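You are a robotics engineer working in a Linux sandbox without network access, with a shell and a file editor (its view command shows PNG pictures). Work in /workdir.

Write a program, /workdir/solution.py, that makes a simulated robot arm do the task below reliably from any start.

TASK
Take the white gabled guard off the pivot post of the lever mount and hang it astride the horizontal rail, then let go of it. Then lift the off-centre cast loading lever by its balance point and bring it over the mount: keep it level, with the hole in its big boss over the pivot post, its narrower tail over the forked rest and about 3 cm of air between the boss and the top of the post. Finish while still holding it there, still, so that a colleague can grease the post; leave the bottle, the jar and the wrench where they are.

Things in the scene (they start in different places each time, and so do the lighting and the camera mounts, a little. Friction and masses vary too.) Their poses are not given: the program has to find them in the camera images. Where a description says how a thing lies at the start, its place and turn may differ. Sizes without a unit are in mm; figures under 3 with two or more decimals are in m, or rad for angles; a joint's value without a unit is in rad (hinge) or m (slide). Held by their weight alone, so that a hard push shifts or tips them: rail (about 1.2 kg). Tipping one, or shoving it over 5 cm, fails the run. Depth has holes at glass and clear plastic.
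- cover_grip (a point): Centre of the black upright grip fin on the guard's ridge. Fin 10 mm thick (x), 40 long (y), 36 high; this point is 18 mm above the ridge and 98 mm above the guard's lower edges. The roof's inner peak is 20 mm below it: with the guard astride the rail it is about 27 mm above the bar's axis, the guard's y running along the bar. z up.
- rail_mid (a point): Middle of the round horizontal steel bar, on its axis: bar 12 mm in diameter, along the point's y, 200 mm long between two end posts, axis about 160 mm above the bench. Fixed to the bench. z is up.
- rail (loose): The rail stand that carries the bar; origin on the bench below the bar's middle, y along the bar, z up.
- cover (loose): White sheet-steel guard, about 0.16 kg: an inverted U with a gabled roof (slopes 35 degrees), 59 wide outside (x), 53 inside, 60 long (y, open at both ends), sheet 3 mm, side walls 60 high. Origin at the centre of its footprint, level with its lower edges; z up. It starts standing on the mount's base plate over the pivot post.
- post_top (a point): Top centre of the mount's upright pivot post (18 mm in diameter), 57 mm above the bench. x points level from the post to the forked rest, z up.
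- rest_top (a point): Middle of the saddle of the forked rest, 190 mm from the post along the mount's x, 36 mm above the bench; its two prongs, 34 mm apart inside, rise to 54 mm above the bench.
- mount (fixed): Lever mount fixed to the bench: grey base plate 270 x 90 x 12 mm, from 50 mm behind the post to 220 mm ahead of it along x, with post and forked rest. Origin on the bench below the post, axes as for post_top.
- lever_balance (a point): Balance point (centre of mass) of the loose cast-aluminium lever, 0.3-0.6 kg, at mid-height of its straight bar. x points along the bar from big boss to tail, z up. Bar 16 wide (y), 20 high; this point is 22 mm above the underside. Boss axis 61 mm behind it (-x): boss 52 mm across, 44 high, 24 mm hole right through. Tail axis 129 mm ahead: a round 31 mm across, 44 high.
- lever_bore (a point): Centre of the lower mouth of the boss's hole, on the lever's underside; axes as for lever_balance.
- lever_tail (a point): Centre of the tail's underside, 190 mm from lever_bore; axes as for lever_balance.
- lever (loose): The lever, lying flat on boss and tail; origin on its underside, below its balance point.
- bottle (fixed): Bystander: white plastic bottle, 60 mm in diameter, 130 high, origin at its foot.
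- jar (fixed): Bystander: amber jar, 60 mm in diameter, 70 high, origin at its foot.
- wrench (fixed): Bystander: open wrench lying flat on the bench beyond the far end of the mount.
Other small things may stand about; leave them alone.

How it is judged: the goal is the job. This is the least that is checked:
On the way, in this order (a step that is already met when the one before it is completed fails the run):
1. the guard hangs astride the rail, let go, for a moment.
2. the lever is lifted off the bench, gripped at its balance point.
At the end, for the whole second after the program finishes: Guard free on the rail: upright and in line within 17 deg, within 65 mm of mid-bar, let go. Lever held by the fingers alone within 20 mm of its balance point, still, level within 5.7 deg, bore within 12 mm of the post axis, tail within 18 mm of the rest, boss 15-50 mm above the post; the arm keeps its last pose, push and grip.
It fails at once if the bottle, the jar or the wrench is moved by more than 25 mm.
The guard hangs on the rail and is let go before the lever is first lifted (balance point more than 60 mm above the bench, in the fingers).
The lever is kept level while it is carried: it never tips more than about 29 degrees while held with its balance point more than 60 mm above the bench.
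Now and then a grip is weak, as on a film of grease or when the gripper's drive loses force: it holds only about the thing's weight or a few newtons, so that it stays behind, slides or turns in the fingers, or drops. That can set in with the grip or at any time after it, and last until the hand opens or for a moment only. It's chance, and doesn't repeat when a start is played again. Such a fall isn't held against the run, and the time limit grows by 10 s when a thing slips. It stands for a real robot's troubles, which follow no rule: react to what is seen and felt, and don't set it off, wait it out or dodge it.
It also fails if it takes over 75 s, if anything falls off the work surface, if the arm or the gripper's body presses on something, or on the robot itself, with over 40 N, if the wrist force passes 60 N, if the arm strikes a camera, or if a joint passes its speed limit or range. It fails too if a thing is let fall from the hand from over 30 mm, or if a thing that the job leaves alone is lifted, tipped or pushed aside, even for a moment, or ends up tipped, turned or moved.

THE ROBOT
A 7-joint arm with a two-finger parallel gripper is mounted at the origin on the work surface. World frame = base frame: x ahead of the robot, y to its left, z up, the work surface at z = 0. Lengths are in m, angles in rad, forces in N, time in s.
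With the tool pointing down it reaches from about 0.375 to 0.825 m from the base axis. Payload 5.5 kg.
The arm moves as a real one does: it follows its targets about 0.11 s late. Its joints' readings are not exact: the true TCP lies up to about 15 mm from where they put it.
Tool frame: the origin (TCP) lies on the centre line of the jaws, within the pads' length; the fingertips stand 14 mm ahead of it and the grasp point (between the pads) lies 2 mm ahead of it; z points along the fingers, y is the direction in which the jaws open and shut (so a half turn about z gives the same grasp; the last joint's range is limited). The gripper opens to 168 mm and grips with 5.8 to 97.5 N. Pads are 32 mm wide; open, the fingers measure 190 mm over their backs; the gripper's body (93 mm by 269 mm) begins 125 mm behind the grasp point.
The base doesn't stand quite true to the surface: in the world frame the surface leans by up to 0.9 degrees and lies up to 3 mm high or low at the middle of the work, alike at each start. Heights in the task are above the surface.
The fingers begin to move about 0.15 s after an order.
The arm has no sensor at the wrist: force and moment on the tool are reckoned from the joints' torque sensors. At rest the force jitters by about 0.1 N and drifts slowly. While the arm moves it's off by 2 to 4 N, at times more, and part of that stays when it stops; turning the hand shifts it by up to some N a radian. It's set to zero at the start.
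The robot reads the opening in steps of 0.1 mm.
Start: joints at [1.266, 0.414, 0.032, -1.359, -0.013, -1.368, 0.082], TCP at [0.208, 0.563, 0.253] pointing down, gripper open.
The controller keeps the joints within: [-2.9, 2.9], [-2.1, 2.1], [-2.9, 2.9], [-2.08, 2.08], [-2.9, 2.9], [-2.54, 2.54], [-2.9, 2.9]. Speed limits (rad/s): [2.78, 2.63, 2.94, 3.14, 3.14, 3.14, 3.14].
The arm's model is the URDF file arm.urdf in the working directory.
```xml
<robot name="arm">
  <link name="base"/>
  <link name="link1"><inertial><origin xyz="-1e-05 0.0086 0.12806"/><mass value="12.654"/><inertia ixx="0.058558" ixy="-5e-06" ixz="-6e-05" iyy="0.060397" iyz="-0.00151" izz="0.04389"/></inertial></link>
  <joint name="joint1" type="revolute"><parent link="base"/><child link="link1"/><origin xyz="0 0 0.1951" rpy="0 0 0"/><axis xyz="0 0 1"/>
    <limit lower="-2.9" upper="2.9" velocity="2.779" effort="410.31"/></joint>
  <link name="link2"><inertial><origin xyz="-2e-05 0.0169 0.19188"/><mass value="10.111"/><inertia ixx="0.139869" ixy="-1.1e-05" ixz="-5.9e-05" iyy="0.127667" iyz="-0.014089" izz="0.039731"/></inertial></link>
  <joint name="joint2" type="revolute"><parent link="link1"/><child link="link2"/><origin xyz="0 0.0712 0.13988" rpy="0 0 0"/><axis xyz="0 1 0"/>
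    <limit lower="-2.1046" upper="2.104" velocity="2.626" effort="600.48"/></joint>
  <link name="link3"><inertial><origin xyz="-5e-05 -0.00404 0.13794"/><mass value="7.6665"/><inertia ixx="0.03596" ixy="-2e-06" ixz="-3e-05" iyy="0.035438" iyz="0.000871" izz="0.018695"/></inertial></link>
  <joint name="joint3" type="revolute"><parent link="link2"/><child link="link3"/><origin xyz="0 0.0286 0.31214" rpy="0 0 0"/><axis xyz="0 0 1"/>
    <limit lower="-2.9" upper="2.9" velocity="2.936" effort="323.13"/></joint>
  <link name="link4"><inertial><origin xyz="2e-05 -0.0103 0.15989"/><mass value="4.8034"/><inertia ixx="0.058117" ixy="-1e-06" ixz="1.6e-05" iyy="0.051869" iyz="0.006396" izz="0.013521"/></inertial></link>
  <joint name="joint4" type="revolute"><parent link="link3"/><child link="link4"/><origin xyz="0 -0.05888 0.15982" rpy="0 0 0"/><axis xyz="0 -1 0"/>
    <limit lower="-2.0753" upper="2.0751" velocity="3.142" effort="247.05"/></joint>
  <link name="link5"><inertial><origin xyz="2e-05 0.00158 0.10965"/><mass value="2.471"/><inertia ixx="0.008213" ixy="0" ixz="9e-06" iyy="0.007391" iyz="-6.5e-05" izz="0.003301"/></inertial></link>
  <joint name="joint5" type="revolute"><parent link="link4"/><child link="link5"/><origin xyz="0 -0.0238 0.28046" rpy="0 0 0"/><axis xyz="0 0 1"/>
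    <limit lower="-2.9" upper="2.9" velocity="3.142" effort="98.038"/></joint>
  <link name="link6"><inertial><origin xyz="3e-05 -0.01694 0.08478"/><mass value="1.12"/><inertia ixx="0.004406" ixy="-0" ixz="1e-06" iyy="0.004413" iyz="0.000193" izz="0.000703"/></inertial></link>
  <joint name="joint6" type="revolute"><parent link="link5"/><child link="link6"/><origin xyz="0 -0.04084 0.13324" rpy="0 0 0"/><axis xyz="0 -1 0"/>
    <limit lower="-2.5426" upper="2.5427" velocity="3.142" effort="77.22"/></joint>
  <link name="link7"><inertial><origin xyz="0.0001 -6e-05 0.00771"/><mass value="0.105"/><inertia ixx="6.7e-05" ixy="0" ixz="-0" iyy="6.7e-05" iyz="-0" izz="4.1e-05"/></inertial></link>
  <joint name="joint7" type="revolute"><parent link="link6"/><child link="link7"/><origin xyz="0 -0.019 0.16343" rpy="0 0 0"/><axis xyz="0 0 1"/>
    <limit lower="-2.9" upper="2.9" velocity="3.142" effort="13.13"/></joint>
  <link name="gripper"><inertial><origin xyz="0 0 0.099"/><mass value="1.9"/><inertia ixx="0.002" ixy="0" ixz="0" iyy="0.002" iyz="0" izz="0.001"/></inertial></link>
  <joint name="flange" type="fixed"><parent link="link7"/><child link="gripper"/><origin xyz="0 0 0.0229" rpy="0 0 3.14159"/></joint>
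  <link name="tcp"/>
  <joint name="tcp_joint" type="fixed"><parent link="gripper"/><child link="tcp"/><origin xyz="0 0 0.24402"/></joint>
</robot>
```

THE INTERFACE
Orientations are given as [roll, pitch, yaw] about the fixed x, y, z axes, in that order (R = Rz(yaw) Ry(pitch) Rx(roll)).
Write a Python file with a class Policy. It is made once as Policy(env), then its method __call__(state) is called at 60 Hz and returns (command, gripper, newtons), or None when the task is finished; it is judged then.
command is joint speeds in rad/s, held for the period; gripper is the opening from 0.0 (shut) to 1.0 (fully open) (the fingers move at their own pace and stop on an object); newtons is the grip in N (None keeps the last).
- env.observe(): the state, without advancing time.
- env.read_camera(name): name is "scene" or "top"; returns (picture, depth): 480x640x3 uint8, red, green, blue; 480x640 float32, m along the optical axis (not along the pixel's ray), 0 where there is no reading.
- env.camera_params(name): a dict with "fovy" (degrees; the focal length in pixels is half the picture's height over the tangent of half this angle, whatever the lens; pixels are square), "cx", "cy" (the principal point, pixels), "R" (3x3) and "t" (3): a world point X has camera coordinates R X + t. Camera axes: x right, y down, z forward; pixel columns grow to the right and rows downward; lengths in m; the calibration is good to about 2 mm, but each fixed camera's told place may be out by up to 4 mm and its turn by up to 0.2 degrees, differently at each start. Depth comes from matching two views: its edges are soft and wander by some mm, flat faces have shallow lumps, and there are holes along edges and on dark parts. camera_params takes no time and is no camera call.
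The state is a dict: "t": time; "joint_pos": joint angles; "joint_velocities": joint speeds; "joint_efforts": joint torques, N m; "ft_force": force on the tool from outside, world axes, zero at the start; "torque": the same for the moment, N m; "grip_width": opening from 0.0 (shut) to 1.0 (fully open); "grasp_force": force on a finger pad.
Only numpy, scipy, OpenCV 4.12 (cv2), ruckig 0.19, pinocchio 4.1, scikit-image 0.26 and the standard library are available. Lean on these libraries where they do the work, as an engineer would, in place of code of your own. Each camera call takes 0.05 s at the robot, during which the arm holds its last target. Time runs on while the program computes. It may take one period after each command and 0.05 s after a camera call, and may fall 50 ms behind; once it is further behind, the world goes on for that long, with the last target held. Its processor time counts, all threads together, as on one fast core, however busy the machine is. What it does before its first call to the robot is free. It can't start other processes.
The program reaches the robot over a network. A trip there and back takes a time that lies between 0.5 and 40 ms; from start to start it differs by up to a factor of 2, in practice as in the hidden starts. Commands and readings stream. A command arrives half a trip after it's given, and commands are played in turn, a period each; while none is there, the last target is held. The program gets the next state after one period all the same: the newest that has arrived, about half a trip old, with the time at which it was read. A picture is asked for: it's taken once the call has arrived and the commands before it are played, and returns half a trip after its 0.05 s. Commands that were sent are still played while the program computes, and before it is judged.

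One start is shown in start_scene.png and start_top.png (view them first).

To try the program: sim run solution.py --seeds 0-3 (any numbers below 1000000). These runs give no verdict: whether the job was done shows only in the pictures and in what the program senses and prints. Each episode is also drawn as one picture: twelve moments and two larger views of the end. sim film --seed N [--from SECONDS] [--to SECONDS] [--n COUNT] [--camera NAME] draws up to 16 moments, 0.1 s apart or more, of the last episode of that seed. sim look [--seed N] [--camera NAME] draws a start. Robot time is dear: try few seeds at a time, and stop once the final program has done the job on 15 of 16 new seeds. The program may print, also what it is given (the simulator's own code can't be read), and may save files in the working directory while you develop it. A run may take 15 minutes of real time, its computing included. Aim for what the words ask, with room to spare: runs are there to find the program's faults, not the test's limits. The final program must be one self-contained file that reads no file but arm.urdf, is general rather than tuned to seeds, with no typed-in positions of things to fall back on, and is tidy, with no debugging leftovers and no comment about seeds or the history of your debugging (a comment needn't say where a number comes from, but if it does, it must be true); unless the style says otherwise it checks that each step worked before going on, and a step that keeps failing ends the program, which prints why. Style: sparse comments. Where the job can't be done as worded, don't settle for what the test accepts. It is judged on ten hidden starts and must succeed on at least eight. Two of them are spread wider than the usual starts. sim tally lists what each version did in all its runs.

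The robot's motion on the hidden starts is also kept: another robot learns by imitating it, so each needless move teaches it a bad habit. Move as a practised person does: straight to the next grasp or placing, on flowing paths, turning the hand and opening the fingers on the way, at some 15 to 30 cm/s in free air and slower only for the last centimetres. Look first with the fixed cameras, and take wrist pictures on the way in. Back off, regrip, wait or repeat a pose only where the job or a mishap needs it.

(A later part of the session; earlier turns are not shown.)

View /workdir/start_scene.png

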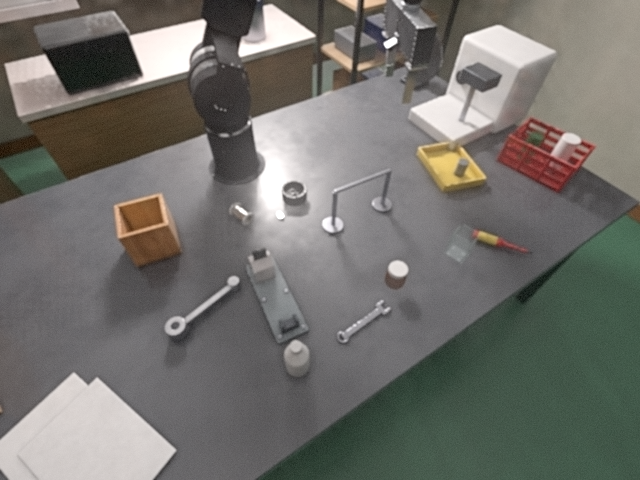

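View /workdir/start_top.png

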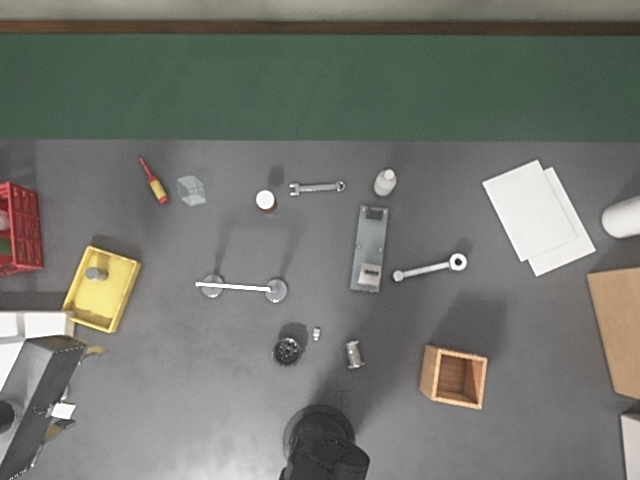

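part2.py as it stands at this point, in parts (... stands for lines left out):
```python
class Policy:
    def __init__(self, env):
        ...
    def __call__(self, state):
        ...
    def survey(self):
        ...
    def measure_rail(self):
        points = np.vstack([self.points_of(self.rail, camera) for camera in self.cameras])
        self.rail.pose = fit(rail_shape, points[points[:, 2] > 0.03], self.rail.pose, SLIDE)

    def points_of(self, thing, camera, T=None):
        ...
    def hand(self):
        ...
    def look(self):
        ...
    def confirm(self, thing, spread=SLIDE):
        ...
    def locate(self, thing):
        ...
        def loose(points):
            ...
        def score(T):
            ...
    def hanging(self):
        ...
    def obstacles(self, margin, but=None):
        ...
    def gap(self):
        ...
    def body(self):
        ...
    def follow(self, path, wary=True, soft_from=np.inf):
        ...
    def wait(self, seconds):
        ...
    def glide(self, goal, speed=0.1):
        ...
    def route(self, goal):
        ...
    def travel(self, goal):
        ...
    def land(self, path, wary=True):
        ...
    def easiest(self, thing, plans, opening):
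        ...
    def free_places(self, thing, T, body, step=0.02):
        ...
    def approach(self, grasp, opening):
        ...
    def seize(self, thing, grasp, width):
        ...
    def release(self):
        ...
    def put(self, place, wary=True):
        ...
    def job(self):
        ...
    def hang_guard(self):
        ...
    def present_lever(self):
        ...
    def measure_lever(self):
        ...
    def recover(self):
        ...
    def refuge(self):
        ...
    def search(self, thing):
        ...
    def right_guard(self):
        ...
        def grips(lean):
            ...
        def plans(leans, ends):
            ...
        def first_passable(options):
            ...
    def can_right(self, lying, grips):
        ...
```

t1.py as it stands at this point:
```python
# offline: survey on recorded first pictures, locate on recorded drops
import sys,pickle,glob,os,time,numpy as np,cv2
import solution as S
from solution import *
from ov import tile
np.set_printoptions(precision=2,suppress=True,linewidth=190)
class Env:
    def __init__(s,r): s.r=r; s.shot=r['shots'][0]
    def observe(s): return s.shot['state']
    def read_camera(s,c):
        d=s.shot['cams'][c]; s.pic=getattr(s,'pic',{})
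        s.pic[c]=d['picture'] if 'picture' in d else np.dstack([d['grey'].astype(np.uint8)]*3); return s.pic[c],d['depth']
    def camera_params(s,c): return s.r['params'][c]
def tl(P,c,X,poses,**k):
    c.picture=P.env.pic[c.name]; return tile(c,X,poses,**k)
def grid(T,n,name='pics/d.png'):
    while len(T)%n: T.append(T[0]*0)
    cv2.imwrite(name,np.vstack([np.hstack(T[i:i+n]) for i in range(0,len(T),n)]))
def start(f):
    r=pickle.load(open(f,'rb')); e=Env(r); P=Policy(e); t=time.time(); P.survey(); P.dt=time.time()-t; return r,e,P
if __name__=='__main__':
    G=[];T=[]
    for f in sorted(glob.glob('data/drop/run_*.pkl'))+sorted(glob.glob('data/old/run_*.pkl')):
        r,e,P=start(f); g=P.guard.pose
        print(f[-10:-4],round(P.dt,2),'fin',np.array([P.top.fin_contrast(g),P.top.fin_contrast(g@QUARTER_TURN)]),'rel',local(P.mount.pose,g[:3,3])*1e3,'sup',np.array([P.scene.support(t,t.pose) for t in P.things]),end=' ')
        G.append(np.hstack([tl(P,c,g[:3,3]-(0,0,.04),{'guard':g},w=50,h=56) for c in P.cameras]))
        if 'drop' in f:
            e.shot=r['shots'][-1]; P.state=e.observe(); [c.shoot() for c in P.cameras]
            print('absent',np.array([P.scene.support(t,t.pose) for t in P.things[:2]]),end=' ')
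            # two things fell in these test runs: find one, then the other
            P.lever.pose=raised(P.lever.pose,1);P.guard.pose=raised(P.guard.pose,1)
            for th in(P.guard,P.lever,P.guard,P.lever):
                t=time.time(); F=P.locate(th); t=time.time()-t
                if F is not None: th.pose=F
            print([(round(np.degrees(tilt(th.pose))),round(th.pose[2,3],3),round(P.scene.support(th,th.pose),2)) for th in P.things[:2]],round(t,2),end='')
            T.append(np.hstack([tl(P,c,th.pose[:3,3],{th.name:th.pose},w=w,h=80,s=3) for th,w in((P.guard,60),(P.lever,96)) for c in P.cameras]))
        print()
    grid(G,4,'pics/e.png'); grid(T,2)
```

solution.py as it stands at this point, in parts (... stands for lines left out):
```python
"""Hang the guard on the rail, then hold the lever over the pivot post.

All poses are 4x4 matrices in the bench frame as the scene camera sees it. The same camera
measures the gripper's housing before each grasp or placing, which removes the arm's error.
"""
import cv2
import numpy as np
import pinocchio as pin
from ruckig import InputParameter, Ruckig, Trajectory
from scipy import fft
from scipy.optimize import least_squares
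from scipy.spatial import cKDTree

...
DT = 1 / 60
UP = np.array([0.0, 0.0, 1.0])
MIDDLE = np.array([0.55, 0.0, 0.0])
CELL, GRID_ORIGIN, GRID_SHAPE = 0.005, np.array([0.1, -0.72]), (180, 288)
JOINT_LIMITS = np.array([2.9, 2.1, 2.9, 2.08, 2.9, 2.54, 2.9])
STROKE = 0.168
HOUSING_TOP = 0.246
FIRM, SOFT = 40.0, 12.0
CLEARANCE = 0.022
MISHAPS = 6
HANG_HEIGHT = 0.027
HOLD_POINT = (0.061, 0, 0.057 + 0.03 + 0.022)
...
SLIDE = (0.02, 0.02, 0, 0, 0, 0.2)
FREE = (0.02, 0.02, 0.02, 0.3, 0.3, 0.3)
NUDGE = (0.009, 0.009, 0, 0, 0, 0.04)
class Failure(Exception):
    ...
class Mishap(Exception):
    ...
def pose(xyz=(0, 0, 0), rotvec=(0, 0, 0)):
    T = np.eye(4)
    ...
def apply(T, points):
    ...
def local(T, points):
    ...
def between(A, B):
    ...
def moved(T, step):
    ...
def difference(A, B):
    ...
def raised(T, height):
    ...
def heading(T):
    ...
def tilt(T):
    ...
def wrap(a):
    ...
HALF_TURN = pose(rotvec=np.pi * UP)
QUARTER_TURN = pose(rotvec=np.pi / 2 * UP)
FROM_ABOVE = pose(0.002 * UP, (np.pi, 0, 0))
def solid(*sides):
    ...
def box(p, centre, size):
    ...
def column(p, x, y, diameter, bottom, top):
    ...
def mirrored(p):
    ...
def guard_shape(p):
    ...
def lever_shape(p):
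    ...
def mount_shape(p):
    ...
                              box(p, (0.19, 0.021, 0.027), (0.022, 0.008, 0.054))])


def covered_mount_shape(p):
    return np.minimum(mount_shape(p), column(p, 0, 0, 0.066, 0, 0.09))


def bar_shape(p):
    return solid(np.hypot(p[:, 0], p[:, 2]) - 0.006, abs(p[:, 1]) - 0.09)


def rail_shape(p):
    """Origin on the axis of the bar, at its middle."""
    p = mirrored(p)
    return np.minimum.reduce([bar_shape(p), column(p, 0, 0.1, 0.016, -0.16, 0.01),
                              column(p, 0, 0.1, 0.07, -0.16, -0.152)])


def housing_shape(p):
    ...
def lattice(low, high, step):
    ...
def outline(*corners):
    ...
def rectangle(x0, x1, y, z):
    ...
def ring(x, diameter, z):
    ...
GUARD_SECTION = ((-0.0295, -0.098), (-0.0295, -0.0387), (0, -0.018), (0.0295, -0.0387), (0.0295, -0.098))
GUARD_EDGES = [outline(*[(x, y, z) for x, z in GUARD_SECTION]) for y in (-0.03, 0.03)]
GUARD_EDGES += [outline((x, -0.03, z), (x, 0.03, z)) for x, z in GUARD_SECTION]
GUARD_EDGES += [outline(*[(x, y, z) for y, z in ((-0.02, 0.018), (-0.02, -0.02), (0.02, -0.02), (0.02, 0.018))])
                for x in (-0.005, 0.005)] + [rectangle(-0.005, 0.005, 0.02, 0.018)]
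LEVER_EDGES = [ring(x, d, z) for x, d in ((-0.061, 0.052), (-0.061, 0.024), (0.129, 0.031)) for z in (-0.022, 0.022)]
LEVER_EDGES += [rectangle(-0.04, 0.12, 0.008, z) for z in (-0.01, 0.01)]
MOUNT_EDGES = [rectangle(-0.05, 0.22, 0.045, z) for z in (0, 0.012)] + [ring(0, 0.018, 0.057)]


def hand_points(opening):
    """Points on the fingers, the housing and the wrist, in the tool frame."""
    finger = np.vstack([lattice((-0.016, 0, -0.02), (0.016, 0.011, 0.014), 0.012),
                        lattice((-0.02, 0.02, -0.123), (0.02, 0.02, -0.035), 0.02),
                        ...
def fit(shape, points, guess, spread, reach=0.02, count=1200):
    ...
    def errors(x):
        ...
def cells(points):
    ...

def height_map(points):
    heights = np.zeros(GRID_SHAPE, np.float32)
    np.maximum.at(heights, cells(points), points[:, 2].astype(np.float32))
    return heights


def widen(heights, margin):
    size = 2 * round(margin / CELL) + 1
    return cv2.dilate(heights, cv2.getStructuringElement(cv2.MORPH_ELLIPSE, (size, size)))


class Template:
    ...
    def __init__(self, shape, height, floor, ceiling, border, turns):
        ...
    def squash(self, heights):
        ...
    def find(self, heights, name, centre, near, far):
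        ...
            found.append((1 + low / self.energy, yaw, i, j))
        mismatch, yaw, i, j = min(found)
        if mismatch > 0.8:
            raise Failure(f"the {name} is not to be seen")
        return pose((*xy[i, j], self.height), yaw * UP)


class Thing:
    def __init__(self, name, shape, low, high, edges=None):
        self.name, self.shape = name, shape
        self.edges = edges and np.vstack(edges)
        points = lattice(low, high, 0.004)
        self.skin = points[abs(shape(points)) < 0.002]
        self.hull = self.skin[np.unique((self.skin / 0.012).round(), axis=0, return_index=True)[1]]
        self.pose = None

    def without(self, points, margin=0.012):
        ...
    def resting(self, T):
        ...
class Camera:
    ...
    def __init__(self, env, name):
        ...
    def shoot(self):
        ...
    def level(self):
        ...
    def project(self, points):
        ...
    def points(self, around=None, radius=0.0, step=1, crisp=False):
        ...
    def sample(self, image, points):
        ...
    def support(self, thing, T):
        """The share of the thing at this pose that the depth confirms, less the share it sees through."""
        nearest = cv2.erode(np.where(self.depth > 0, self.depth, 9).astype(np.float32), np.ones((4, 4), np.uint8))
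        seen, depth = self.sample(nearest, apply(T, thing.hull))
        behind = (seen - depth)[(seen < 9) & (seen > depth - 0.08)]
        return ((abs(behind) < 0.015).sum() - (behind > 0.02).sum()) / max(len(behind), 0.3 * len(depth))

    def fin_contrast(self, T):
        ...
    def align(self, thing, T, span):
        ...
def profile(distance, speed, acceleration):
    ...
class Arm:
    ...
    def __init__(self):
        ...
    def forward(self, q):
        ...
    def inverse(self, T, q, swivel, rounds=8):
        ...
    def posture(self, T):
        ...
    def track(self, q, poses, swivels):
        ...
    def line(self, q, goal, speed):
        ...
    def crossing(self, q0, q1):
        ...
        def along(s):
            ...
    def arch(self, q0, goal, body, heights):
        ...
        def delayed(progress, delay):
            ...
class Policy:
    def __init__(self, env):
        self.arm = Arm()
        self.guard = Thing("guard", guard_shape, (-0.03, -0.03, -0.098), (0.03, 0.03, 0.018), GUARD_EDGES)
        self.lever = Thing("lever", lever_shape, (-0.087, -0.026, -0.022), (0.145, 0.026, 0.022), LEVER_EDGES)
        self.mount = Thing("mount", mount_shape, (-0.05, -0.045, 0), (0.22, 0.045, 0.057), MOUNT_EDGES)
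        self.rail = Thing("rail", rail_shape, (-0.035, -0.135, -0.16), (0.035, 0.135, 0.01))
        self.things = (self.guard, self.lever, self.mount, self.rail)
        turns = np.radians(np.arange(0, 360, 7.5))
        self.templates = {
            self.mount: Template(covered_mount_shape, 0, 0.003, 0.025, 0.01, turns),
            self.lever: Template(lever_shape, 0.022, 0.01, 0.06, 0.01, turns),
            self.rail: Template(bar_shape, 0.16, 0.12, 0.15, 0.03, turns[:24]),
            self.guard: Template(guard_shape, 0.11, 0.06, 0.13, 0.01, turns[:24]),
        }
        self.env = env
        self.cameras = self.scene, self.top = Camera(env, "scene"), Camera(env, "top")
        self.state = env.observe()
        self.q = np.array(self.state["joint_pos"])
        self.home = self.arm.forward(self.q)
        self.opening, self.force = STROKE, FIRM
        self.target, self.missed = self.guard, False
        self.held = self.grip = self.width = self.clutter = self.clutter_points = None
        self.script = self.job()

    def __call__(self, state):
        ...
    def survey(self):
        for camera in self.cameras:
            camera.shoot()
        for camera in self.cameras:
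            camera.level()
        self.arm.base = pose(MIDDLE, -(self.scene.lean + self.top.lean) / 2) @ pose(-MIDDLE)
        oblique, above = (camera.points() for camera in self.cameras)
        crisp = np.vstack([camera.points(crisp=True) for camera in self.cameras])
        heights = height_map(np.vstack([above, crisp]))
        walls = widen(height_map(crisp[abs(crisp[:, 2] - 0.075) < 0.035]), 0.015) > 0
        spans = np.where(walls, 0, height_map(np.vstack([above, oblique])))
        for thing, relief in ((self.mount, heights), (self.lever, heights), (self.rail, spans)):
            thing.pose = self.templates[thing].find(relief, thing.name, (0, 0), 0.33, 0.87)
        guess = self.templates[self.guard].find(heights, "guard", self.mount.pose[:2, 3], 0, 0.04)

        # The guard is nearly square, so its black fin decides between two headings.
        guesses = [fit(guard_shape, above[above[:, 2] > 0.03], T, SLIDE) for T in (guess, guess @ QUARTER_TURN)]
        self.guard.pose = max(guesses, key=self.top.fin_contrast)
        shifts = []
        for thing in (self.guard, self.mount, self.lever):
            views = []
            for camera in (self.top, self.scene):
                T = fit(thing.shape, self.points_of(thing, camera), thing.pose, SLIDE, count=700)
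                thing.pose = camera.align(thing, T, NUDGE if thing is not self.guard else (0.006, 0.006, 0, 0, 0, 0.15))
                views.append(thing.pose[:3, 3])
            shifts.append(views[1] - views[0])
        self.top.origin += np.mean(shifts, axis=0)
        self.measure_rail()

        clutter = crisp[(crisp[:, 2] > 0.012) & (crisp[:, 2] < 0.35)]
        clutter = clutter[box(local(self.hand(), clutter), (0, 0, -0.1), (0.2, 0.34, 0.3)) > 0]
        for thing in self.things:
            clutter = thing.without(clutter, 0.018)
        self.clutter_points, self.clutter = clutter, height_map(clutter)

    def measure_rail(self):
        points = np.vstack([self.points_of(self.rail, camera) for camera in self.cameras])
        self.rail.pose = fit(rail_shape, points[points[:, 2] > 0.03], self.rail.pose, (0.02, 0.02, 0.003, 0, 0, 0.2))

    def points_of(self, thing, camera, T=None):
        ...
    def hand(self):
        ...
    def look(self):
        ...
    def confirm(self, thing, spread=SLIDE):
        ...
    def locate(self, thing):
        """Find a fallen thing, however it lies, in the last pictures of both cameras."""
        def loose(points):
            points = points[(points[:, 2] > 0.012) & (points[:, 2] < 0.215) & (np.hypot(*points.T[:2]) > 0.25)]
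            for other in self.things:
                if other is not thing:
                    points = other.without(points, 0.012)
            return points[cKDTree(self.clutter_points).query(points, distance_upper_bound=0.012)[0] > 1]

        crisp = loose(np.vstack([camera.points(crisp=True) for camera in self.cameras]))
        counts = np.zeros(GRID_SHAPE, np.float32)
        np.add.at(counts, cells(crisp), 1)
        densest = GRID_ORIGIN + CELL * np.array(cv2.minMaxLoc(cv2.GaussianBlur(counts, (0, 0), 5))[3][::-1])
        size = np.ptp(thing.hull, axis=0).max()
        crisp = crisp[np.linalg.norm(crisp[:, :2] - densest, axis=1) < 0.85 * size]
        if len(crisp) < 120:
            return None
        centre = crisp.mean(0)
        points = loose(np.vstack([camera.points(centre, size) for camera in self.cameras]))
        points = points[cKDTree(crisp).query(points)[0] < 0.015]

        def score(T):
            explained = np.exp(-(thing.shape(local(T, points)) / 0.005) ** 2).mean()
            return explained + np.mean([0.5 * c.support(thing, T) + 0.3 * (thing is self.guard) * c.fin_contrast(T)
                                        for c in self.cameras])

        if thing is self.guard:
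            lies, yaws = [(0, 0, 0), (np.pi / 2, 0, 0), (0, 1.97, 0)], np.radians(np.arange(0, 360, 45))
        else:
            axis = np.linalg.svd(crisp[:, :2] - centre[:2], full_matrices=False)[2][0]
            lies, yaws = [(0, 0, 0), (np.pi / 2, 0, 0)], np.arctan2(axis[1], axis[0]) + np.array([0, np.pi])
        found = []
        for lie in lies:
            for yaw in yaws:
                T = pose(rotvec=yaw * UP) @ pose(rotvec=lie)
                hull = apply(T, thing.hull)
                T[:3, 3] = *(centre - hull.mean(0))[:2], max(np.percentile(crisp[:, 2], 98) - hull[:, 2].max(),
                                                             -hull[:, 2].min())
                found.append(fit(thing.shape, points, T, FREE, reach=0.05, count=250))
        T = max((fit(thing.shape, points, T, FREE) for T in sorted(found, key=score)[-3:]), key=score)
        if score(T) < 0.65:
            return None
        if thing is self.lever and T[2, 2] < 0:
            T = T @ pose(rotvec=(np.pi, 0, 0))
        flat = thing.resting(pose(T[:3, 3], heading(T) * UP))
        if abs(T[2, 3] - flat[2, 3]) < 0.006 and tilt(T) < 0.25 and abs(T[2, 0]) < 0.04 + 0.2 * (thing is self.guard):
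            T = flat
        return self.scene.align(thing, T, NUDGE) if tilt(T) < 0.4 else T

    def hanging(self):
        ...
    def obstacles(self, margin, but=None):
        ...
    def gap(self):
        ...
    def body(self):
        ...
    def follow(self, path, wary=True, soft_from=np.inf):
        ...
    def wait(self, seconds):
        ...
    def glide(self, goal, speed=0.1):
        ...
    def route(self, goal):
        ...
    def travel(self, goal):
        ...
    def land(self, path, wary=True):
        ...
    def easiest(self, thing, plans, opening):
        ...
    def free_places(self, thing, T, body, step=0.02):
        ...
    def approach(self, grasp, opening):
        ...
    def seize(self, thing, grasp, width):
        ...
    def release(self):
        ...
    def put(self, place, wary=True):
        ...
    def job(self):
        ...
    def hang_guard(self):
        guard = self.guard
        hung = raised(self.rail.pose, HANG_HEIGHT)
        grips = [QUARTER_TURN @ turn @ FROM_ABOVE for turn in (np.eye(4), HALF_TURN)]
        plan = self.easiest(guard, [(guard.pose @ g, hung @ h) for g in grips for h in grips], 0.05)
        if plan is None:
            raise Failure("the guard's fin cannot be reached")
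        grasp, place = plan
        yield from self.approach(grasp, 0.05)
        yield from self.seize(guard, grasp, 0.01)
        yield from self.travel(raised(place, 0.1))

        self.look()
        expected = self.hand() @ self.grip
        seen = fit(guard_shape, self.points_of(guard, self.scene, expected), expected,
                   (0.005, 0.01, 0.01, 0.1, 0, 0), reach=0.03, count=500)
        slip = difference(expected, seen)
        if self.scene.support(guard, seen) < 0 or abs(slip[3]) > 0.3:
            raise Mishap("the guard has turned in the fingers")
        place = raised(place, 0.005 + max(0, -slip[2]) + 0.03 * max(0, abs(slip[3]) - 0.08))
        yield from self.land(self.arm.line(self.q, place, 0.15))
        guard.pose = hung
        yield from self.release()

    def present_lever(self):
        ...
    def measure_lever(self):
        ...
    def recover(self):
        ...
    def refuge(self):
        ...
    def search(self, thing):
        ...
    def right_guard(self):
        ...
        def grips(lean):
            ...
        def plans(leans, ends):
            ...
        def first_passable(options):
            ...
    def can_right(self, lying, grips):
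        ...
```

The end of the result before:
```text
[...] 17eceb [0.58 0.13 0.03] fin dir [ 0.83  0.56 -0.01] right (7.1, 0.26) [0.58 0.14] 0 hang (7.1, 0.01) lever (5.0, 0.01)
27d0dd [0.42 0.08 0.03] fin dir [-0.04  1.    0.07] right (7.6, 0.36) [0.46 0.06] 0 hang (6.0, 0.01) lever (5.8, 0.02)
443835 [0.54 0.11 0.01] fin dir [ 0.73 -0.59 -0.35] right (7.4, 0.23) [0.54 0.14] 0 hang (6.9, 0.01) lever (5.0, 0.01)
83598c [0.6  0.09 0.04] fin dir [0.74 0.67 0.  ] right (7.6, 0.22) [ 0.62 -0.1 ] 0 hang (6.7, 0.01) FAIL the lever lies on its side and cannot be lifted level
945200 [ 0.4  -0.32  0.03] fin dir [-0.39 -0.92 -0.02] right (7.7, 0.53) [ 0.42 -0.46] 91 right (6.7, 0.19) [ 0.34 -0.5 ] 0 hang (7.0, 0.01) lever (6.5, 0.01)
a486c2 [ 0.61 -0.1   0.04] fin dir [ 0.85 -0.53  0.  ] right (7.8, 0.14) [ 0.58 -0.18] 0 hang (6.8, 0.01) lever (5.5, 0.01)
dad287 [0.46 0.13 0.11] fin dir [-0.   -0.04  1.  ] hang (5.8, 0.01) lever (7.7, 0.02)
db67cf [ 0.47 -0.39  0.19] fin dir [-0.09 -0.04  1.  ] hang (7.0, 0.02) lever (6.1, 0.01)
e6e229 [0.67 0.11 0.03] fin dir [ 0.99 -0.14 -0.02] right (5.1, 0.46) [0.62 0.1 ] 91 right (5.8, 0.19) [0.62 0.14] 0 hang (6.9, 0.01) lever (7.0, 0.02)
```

```bash
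cd /workdir; python3 - <<'E'
s=open('solution.py').read()
def rep(a,b):
    global s
    assert s.count(a)==1,a
    s=s.replace(a,b)
rep("self.rail.pose, (0.02, 0.02, 0.003, 0, 0, 0.2))","self.rail.pose, SLIDE)")
rep("0.005 + max(0, -slip[2]) +","0.006 + max(0, -slip[2]) +")
rep('''        seen, depth = self.sample(nearest, apply(T, thing.hull))
''','''        points = apply(T, thing.hull)
        seen, depth = self.sample(nearest, points[points[:, 2] > 0.02])
''')
rep("max(len(behind), 0.3 * len(depth))","max(len(behind), 0.25 * len(points))")
open('solution.py','w').write(s)
E
OMP_NUM_THREADS=1 python3 t1.py | sed 's/np.float64//g' | cut -c1-7,55-200 | head -12
cat > t4.py <<'E'
from t1 import *
T=[]
for f in sorted(glob.glob('data/drop/run_*.pkl'))+sorted(glob.glob('data/old/run_*.pkl')):
    r,e,P=start(f); g=P.rail.pose
    T.append(np.hstack([tl(P,c,g[:3,3]-(0,0,.07),{'rail':g},w=w,h=h,s=2) for c,w,h in zip(P.cameras,(110,125),(110,110))])); cv2.putText(T[-1],f[-10:-4],(5,15),0,.5,(0,255,255))
grid(T,4)
E
python3 t4.py
```

View /workdir/pics/d.png

```text
05b877  ] sup [0.24 0.86 0.24 0.23] absent [-0.79  0.29] [(89, (0.029), (0.78)), (0, (0.022), (0.86))] 0.13
075059  sup [0.45 0.85 0.25 0.19] absent [-0.75 -0.8 ] [(113, (0.012), (0.75)), (77, (0.037), (0.54))] 0.2
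17eceb  sup [ 0.43  0.88  0.24 -0.93] absent [-0.34 -1.  ] [(90, (0.027), (0.77)), (3, (0.074), (0.39))] 0.13
212468  ] sup [0.34 0.8  0.26 0.14] absent [ 0.16 -1.  ] [(0, (1.11), (-1.0)), (0, (1.022), (-1.0))] 0.13
27d0dd  ] sup [ 0.39  0.61  0.27 -0.02] absent [-0.74 -1.  ] [(88, (0.024), (0.72)), (0, (0.022), (0.79))] 0.15
443835  ] sup [0.29 0.84 0.21 0.17] absent [-0.36 -1.  ] [(111, (0.013), (0.7)), (8, (0.046), (0.45))] 0.14
83598c sup [0.21 0.8  0.26 0.31] absent [-0.68 -0.73] [(90, (0.041), (0.67)), (82, (0.021), (0.71))] 0.2
945200  ] sup [0.39 0.59 0.22 0.17] absent [-0.76 -0.56] [(91, (0.028), (0.55)), (0, (0.022), (0.82))] 0.19
a486c2  sup [0.42 0.54 0.27 0.16] absent [-0.75 -1.  ] [(90, (0.041), (0.66)), (0, (0.022), (0.74))] 0.16
dad287  ] sup [0.35 0.84 0.25 0.18] absent [0.24 0.83] [(2, (0.111), (0.3)), (0, (0.022), (0.81))] 0.2
db67cf  sup [0.33 0.79 0.25 0.44] absent [-0.72 -1.  ] [(6, (0.189), (0.36)), (0, (0.022), (0.73))] 0.16
e6e229  ] sup [0.31 0.86 0.24 0.12] absent [-0.75  0.83] [(91, (0.028), (0.84)), (0, (0.022), (0.84))] 0.21
```

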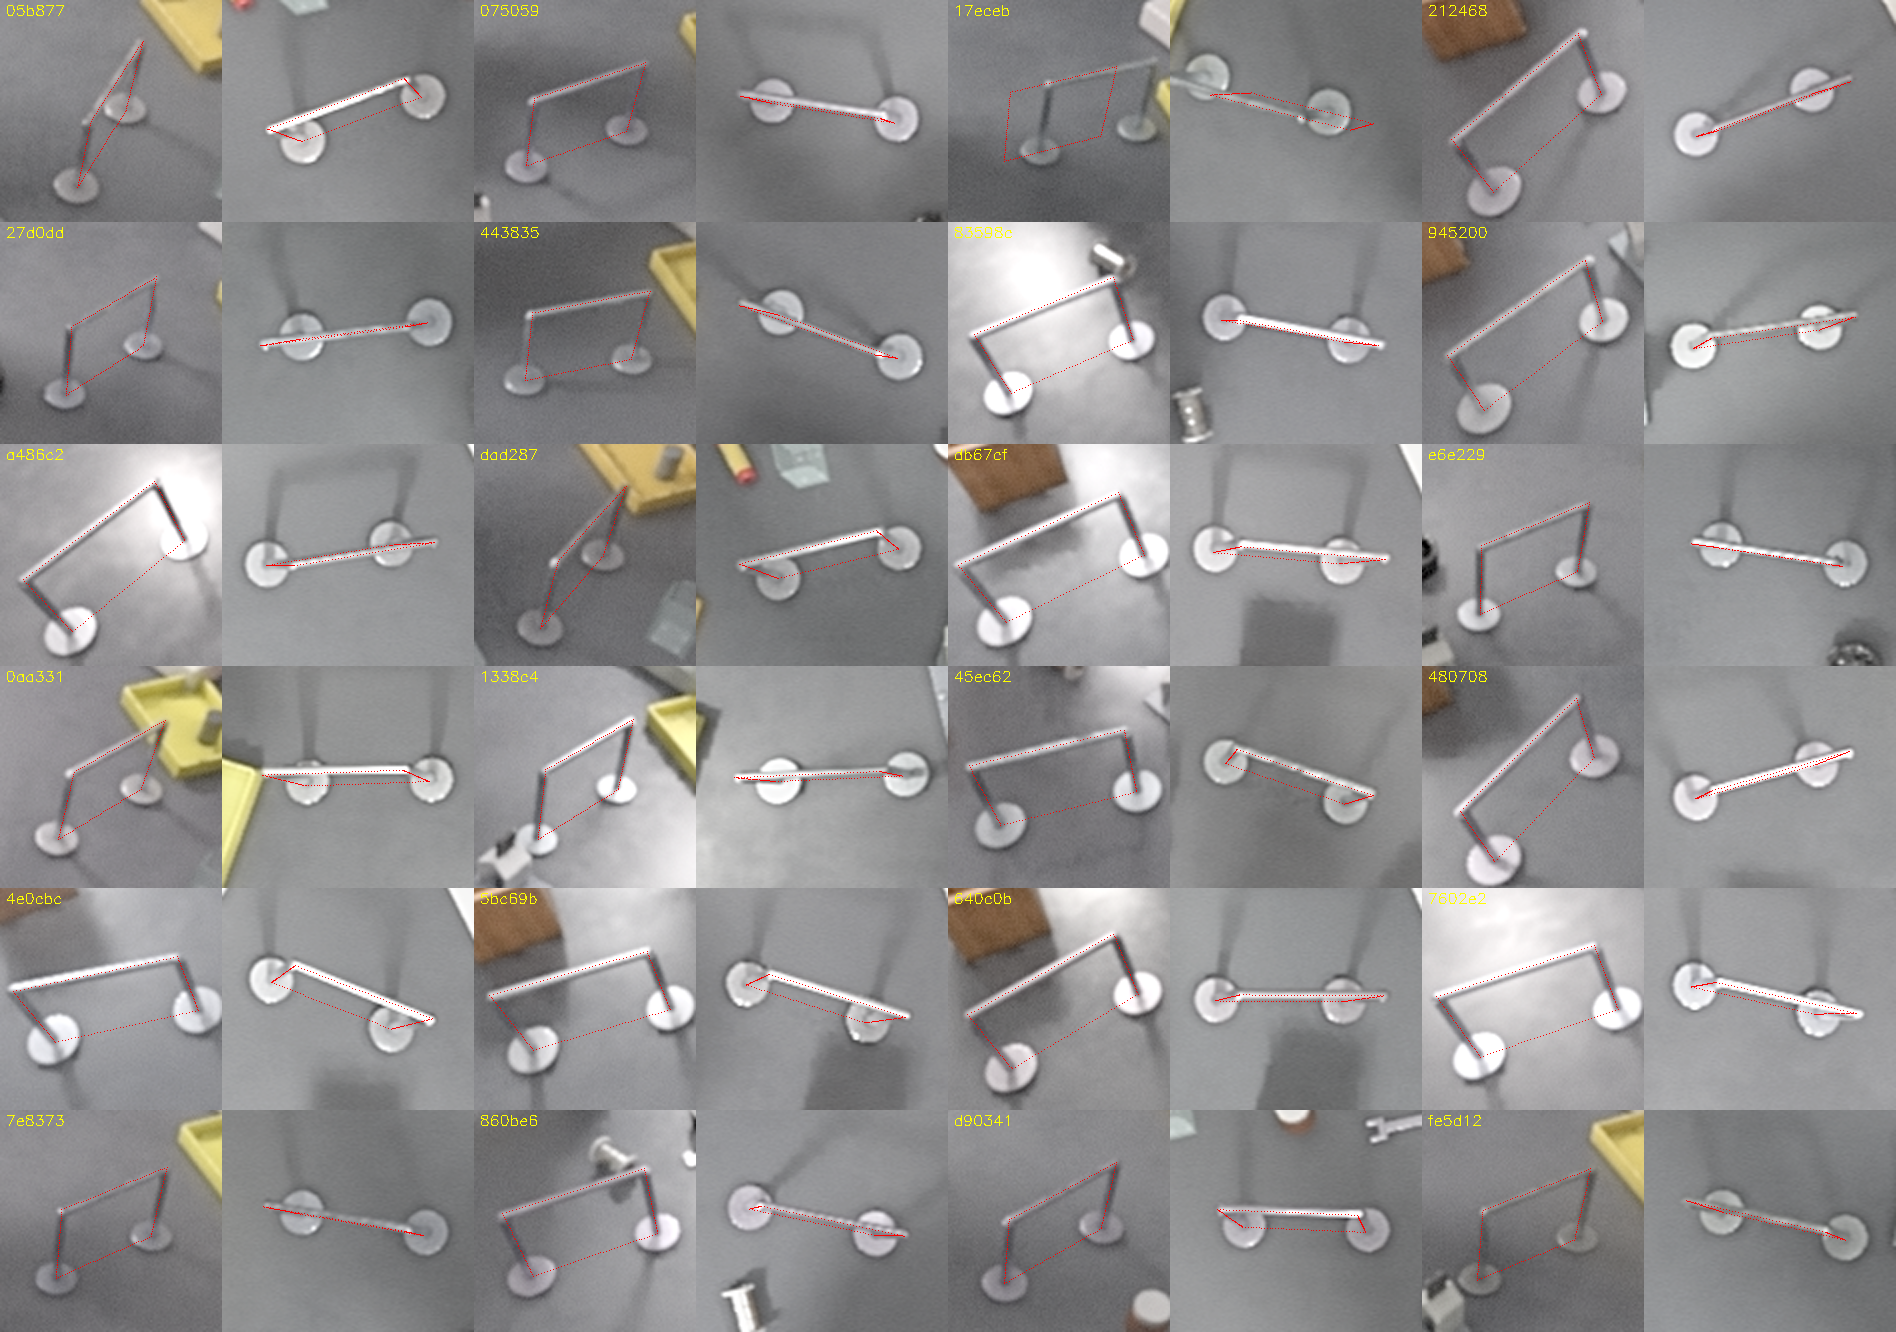

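```bash
cd /workdir; cat > t5.py <<'E'
from t1 import *
from scipy.ndimage import map_coordinates
T=[];prof=[]
for f in sorted(glob.glob('data/drop/run_*.pkl'))+sorted(glob.glob('data/old/run_*.pkl')):
    r,e,P=start(f); g=P.rail.pose
    pts=np.vstack([c.points() for c in P.cameras]); q=local(g,pts); q=q[(abs(q[:,0])<.012)&(abs(q[:,1])<.25)&(q[:,2]<.04)]
    im=np.zeros((130,300,3),np.uint8); im[(24-q[:,2]*600).astype(int).clip(0,129),(150+q[:,1]*590).astype(int)]=255; T.append(im)
    pp=pts[pts[:,2]>.03]; pp=pp[(abs(local(g,pp))<(.03,.25,.2)).all(1)]
    print(f[-10:-4],[int((rail_shape(local(g@pose((0,y,0)),pp))<.005).sum()) for y in np.arange(-.1,.101,.0125)])
    if '17ec' in f: continue
    for y in(-.1,.1):
        a=np.linspace(0,6.28,60); rr=np.arange(.024,.044,.001)
        X=apply(g,np.stack([np.outer(rr,np.cos(a)),y+np.outer(rr,np.sin(a)),np.full((len(rr),60),-.153)],-1).reshape(-1,3))
        prof.append(map_coordinates(P.top.grey,P.top.project(X)[0].T[::-1],order=1).reshape(len(rr),60).mean(1))
print(np.c_[rr[1:]*1e3-.5,np.diff(np.mean(prof,0))].T)
grid(T,6)
E
python3 t5.py
```

View /workdir/pics/d.png

```text
05b877 [31, 29, 30, 40, 47, 55, 78, 287, 370, 160, 86, 73, 62, 49, 46, 47, 50]
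075059 [27, 33, 30, 22, 34, 45, 49, 129, 276, 155, 37, 41, 44, 37, 25, 21, 20]
17eceb [96, 194, 298, 204, 80, 63, 52, 47, 42, 46, 50, 56, 57, 56, 55, 47, 45]
212468 [145, 158, 165, 175, 180, 178, 189, 296, 495, 305, 185, 157, 134, 122, 121, 106, 101]
27d0dd [34, 41, 44, 55, 60, 68, 83, 187, 276, 158, 69, 50, 53, 60, 58, 51, 44]
443835 [61, 67, 68, 64, 65, 61, 74, 174, 307, 202, 73, 59, 62, 62, 52, 39, 43]
83598c [77, 74, 84, 83, 85, 96, 103, 201, 397, 234, 111, 111, 119, 119, 103, 94, 85]
945200 [127, 140, 149, 150, 141, 135, 147, 290, 534, 335, 179, 151, 130, 117, 112, 96, 87]
a486c2 [130, 148, 155, 155, 166, 170, 182, 339, 527, 308, 173, 156, 146, 123, 114, 95, 91]
dad287 [40, 53, 53, 49, 47, 68, 107, 298, 379, 201, 109, 73, 69, 79, 80, 74, 80]
db67cf [116, 129, 145, 162, 164, 183, 204, 367, 581, 306, 158, 151, 154, 142, 136, 127, 119]
e6e229 [39, 44, 53, 56, 56, 62, 64, 120, 237, 175, 46, 32, 40, 43, 44, 41, 41]
0aa331 [36, 45, 54, 66, 71, 83, 123, 297, 348, 186, 111, 88, 88, 87, 90, 78, 69]
1338c4 [52, 55, 50, 42, 51, 56, 79, 241, 279, 139, 87, 74, 78, 82, 74, 74, 68]
45ec62 [92, 95, 99, 109, 114, 108, 113, 241, 433, 245, 130, 112, 106, 93, 90, 97, 93]
480708 [153, 156, 158, 171, 185, 200, 213, 338, 534, 319, 186, 157, 149, 131, 119, 114, 104]
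4e0cbc [100, 102, 109, 115, 121, 130, 157, 430, 615, 321, 208, 171, 149, 143, 145, 146, 134]
5bc69b [67, 74, 93, 103, 110, 110, 131, 310, 471, 255, 145, 135, 130, 129, 125, 119, 101]
640c0b [138, 157, 173, 185, 172, 173, 182, 311, 560, 336, 189, 173, 163, 143, 127, 107, 99]
7602e2 [85, 88, 87, 91, 102, 118, 133, 330, 545, 285, 145, 137, 128, 124, 127, 123, 119]
7e8373 [31, 40, 49, 42, 35, 42, 58, 125, 250, 169, 52, 40, 30, 30, 31, 23, 15]
860be6 [66, 51, 40, 50, 74, 81, 84, 145, 323, 225, 79, 76, 84, 80, 84, 84, 75]
d90341 [41, 52, 50, 46, 51, 57, 74, 239, 353, 190, 94, 67, 54, 39, 38, 40, 45]
fe5d12 [51, 50, 46, 51, 52, 50, 81, 220, 268, 107, 34, 28, 29, 37, 37, 37, 40]
[[24.5  25.5  26.5  27.5  28.5  29.5  30.5  31.5  32.5  33.5  34.5  35.5  36.5  37.5  38.5  39.5  40.5  41.5  42.5 ]
 [ 1.36  1.02  0.29 -0.71 -1.86 -3.33 -4.91 -6.45 -7.64 -8.38 -8.51 -8.17 -7.17 -5.86 -4.41 -2.94 -1.51 -0.39  0.42]]
```

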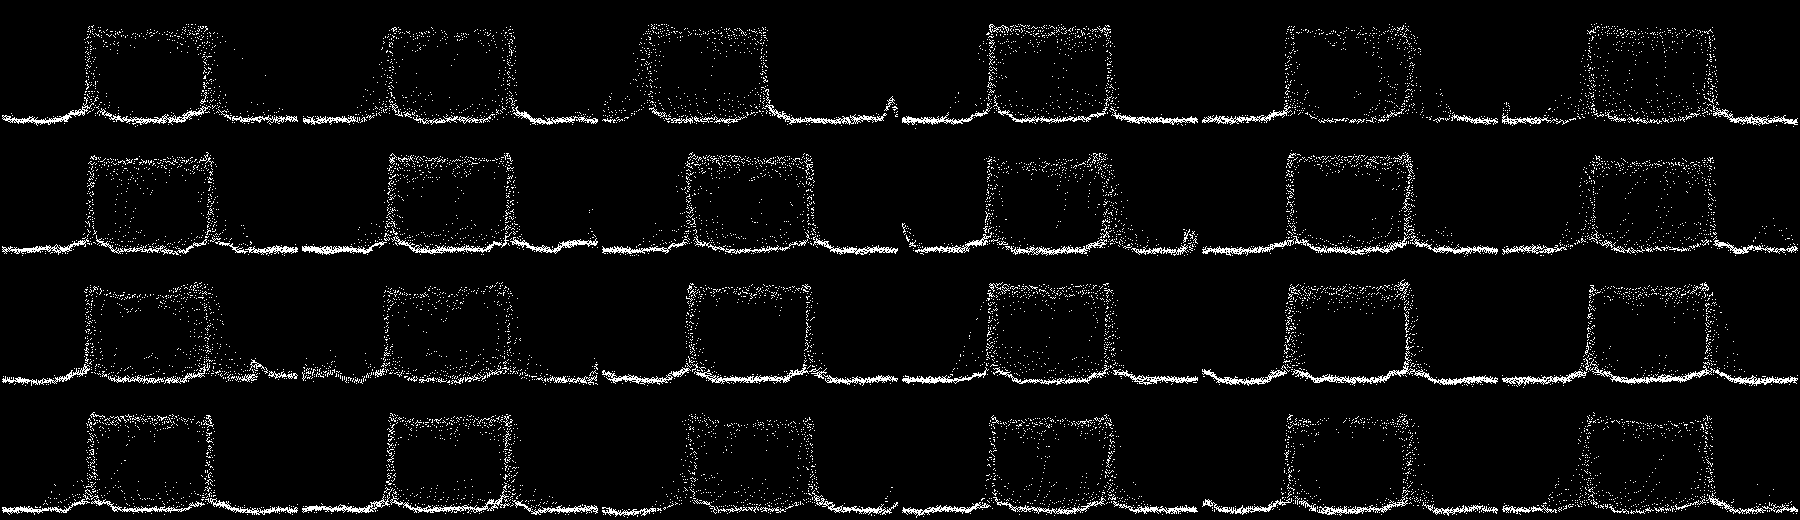

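```bash
cd /workdir; python3 - <<'E'
s=open('solution.py').read()
def rep(a,b):
    global s
    assert s.count(a)==1,a
    s=s.replace(a,b)
rep('''def bar_shape(p):
    return solid(np.hypot(p[:, 0], p[:, 2]) - 0.006, abs(p[:, 1]) - 0.09)


''','')
rep('''    return np.minimum.reduce([bar_shape(p), column(p, 0, 0.1, 0.016, -0.16, 0.01),
                              column(p, 0, 0.1, 0.07, -0.16, -0.152)])''','''    return np.minimum.reduce([solid(np.hypot(p[:, 0], p[:, 2]) - 0.006, p[:, 1] - 0.1),
                              column(p, 0, 0.1, 0.016, -0.16, 0.01), column(p, 0, 0.1, 0.068, -0.16, -0.152)])''')
rep("            self.rail: Template(bar_shape, 0.16, 0.12, 0.15, 0.03, turns[:24]),\n","")
rep("MOUNT_EDGES = [","RAIL_EDGES = [ring(0, 0.068, z) + (0, y, 0) for y in (-0.1, 0.1) for z in (-0.16, -0.152)]\nMOUNT_EDGES = [")
rep("(0.035, 0.135, 0.01))","(0.035, 0.135, 0.01), RAIL_EDGES)")
rep('''name, shape, low, high, edges=None):
        self.name, self.shape = name, shape
        self.edges = edges and np.vstack(edges)
''','''name, shape, low, high, edges):
        self.name, self.shape, self.edges = name, shape, np.vstack(edges)
''')
rep('''        walls = widen(height_map(crisp[abs(crisp[:, 2] - 0.075) < 0.035]), 0.015) > 0
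        spans = np.where(walls, 0, height_map(np.vstack([above, oblique])))
        for thing, relief in ((self.mount, heights), (self.lever, heights), (self.rail, spans)):
            thing.pose = self.templates[thing].find(relief, thing.name, (0, 0), 0.33, 0.87)
''','''        for thing in (self.mount, self.lever):
            thing.pose = self.templates[thing].find(heights, thing.name, (0, 0), 0.3, 0.9)
        self.rail.pose = find_rail(np.vstack([oblique, above]), crisp)
''')
rep('''        self.rail.pose = fit(rail_shape, points[points[:, 2] > 0.03], self.rail.pose, SLIDE)
''','''        T = fit(rail_shape, points[points[:, 2] > 0.03], self.rail.pose, SLIDE)
        self.rail.pose = self.scene.align(self.rail, T, NUDGE)
''')
rep('''class Thing:''','''def find_rail(points, crisp):
    """The pair of slim posts, a bar's length apart, with the least of anything else around them."""
    points, crisp = (p[(p[:, 2] > 0.04) & (p[:, 2] < 0.18)] for p in (points, crisp))
    counts = count_map(points)
    slim = cv2.GaussianBlur(counts, (0, 0), 1.2) - 2 * cv2.GaussianBlur(counts, (0, 0), 4)
    peaks = np.argwhere((slim == widen(slim, 0.02)) & (slim > 0.3))
    posts = GRID_ORIGIN + CELL * peaks[np.argsort(-slim[tuple(peaks.T)])[:30]]
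    found = []
    for a, b in combinations(posts, 2):
        if abs(np.linalg.norm(a - b) - 0.2) < 0.015 and 0.3 < np.linalg.norm(a + b) / 2 < 0.9:
            T = pose((*(a + b) / 2, 0.16), np.arctan2(*(b - a) * (-1, 1)) * UP)
            on, around = local(T, points), local(T, crisp)
            on, around = (p[(abs(p[:, :2]) < (0.03, 0.13)).all(1)] for p in (on, around))
            on = on[rail_shape(on) < 0.006]
            weaker_post = min((on[:, 1] > 0.08).sum(), (on[:, 1] < -0.08).sum())
            found.append((len(on) + 2 * weaker_post - 2 * (rail_shape(around) > 0.015).sum(), T))
    score, T = max(found, key=lambda option: option[0], default=(0, None))
    print('rail',sorted([f[0] for f in found])[::-1][:3],len(peaks))
    if score < 100:
        raise Failure("the rail is not to be seen")
    return T


class Thing:''')
rep('''def widen(''','''def count_map(points):
    counts = np.zeros(GRID_SHAPE, np.float32)
    np.add.at(counts, cells(points), 1)
    return counts


def widen(''')
rep('''        counts = np.zeros(GRID_SHAPE, np.float32)
        np.add.at(counts, cells(crisp), 1)
        densest = GRID_ORIGIN + CELL * np.array(cv2.minMaxLoc(cv2.GaussianBlur(counts, (0, 0), 5))[3][::-1])
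''','''        density = cv2.GaussianBlur(count_map(crisp), (0, 0), 5)
        densest = GRID_ORIGIN + CELL * np.array(np.unravel_index(density.argmax(), GRID_SHAPE))
''')
rep('"""\nimport cv2','"""\nfrom itertools import combinations\n\nimport cv2')
open('solution.py','w').write(s)
E
python3 t4.py | paste - - - -; sed -i "/print('rail'/d" solution.py
```

View /workdir/pics/d.png

```text
rail [np.int64(559), np.int64(239), np.int64(208)] 22	rail [np.int64(464), np.int64(120), np.int64(105)] 22	rail [np.int64(520), np.int64(319), np.int64(149)] 21	rail [np.int64(718), np.int64(267), np.int64(183)] 21
rail [np.int64(448), np.int64(-158), np.int64(-179)] 13	rail [np.int64(481), np.int64(131), np.int64(41)] 23	rail [np.int64(655), np.int64(174), np.int64(64)] 15	rail [np.int64(741), np.int64(275), np.int64(111)] 22
rail [np.int64(879), np.int64(68)] 10	rail [np.int64(602), np.int64(244), np.int64(191)] 27	rail [np.int64(730), np.int64(649), np.int64(627)] 25	rail [np.int64(443), np.int64(98), np.int64(53)] 23
rail [np.int64(598), np.int64(90), np.int64(73)] 16	rail [np.int64(522), np.int64(1), np.int64(-48)] 25	rail [np.int64(633), np.int64(482), np.int64(318)] 22	rail [np.int64(797), np.int64(63), np.int64(51)] 24
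rail [np.int64(934), np.int64(246), np.int64(234)] 20	rail [np.int64(707), np.int64(584), np.int64(487)] 22	rail [np.int64(811), np.int64(654), np.int64(566)] 22	rail [np.int64(852), np.int64(144), np.int64(104)] 15
rail [np.int64(441), np.int64(130), np.int64(114)] 24	rail [np.int64(585), np.int64(21)] 13	rail [np.int64(605), np.int64(151), np.int64(148)] 23	rail [np.int64(447), np.int64(227), np.int64(86)] 25
```

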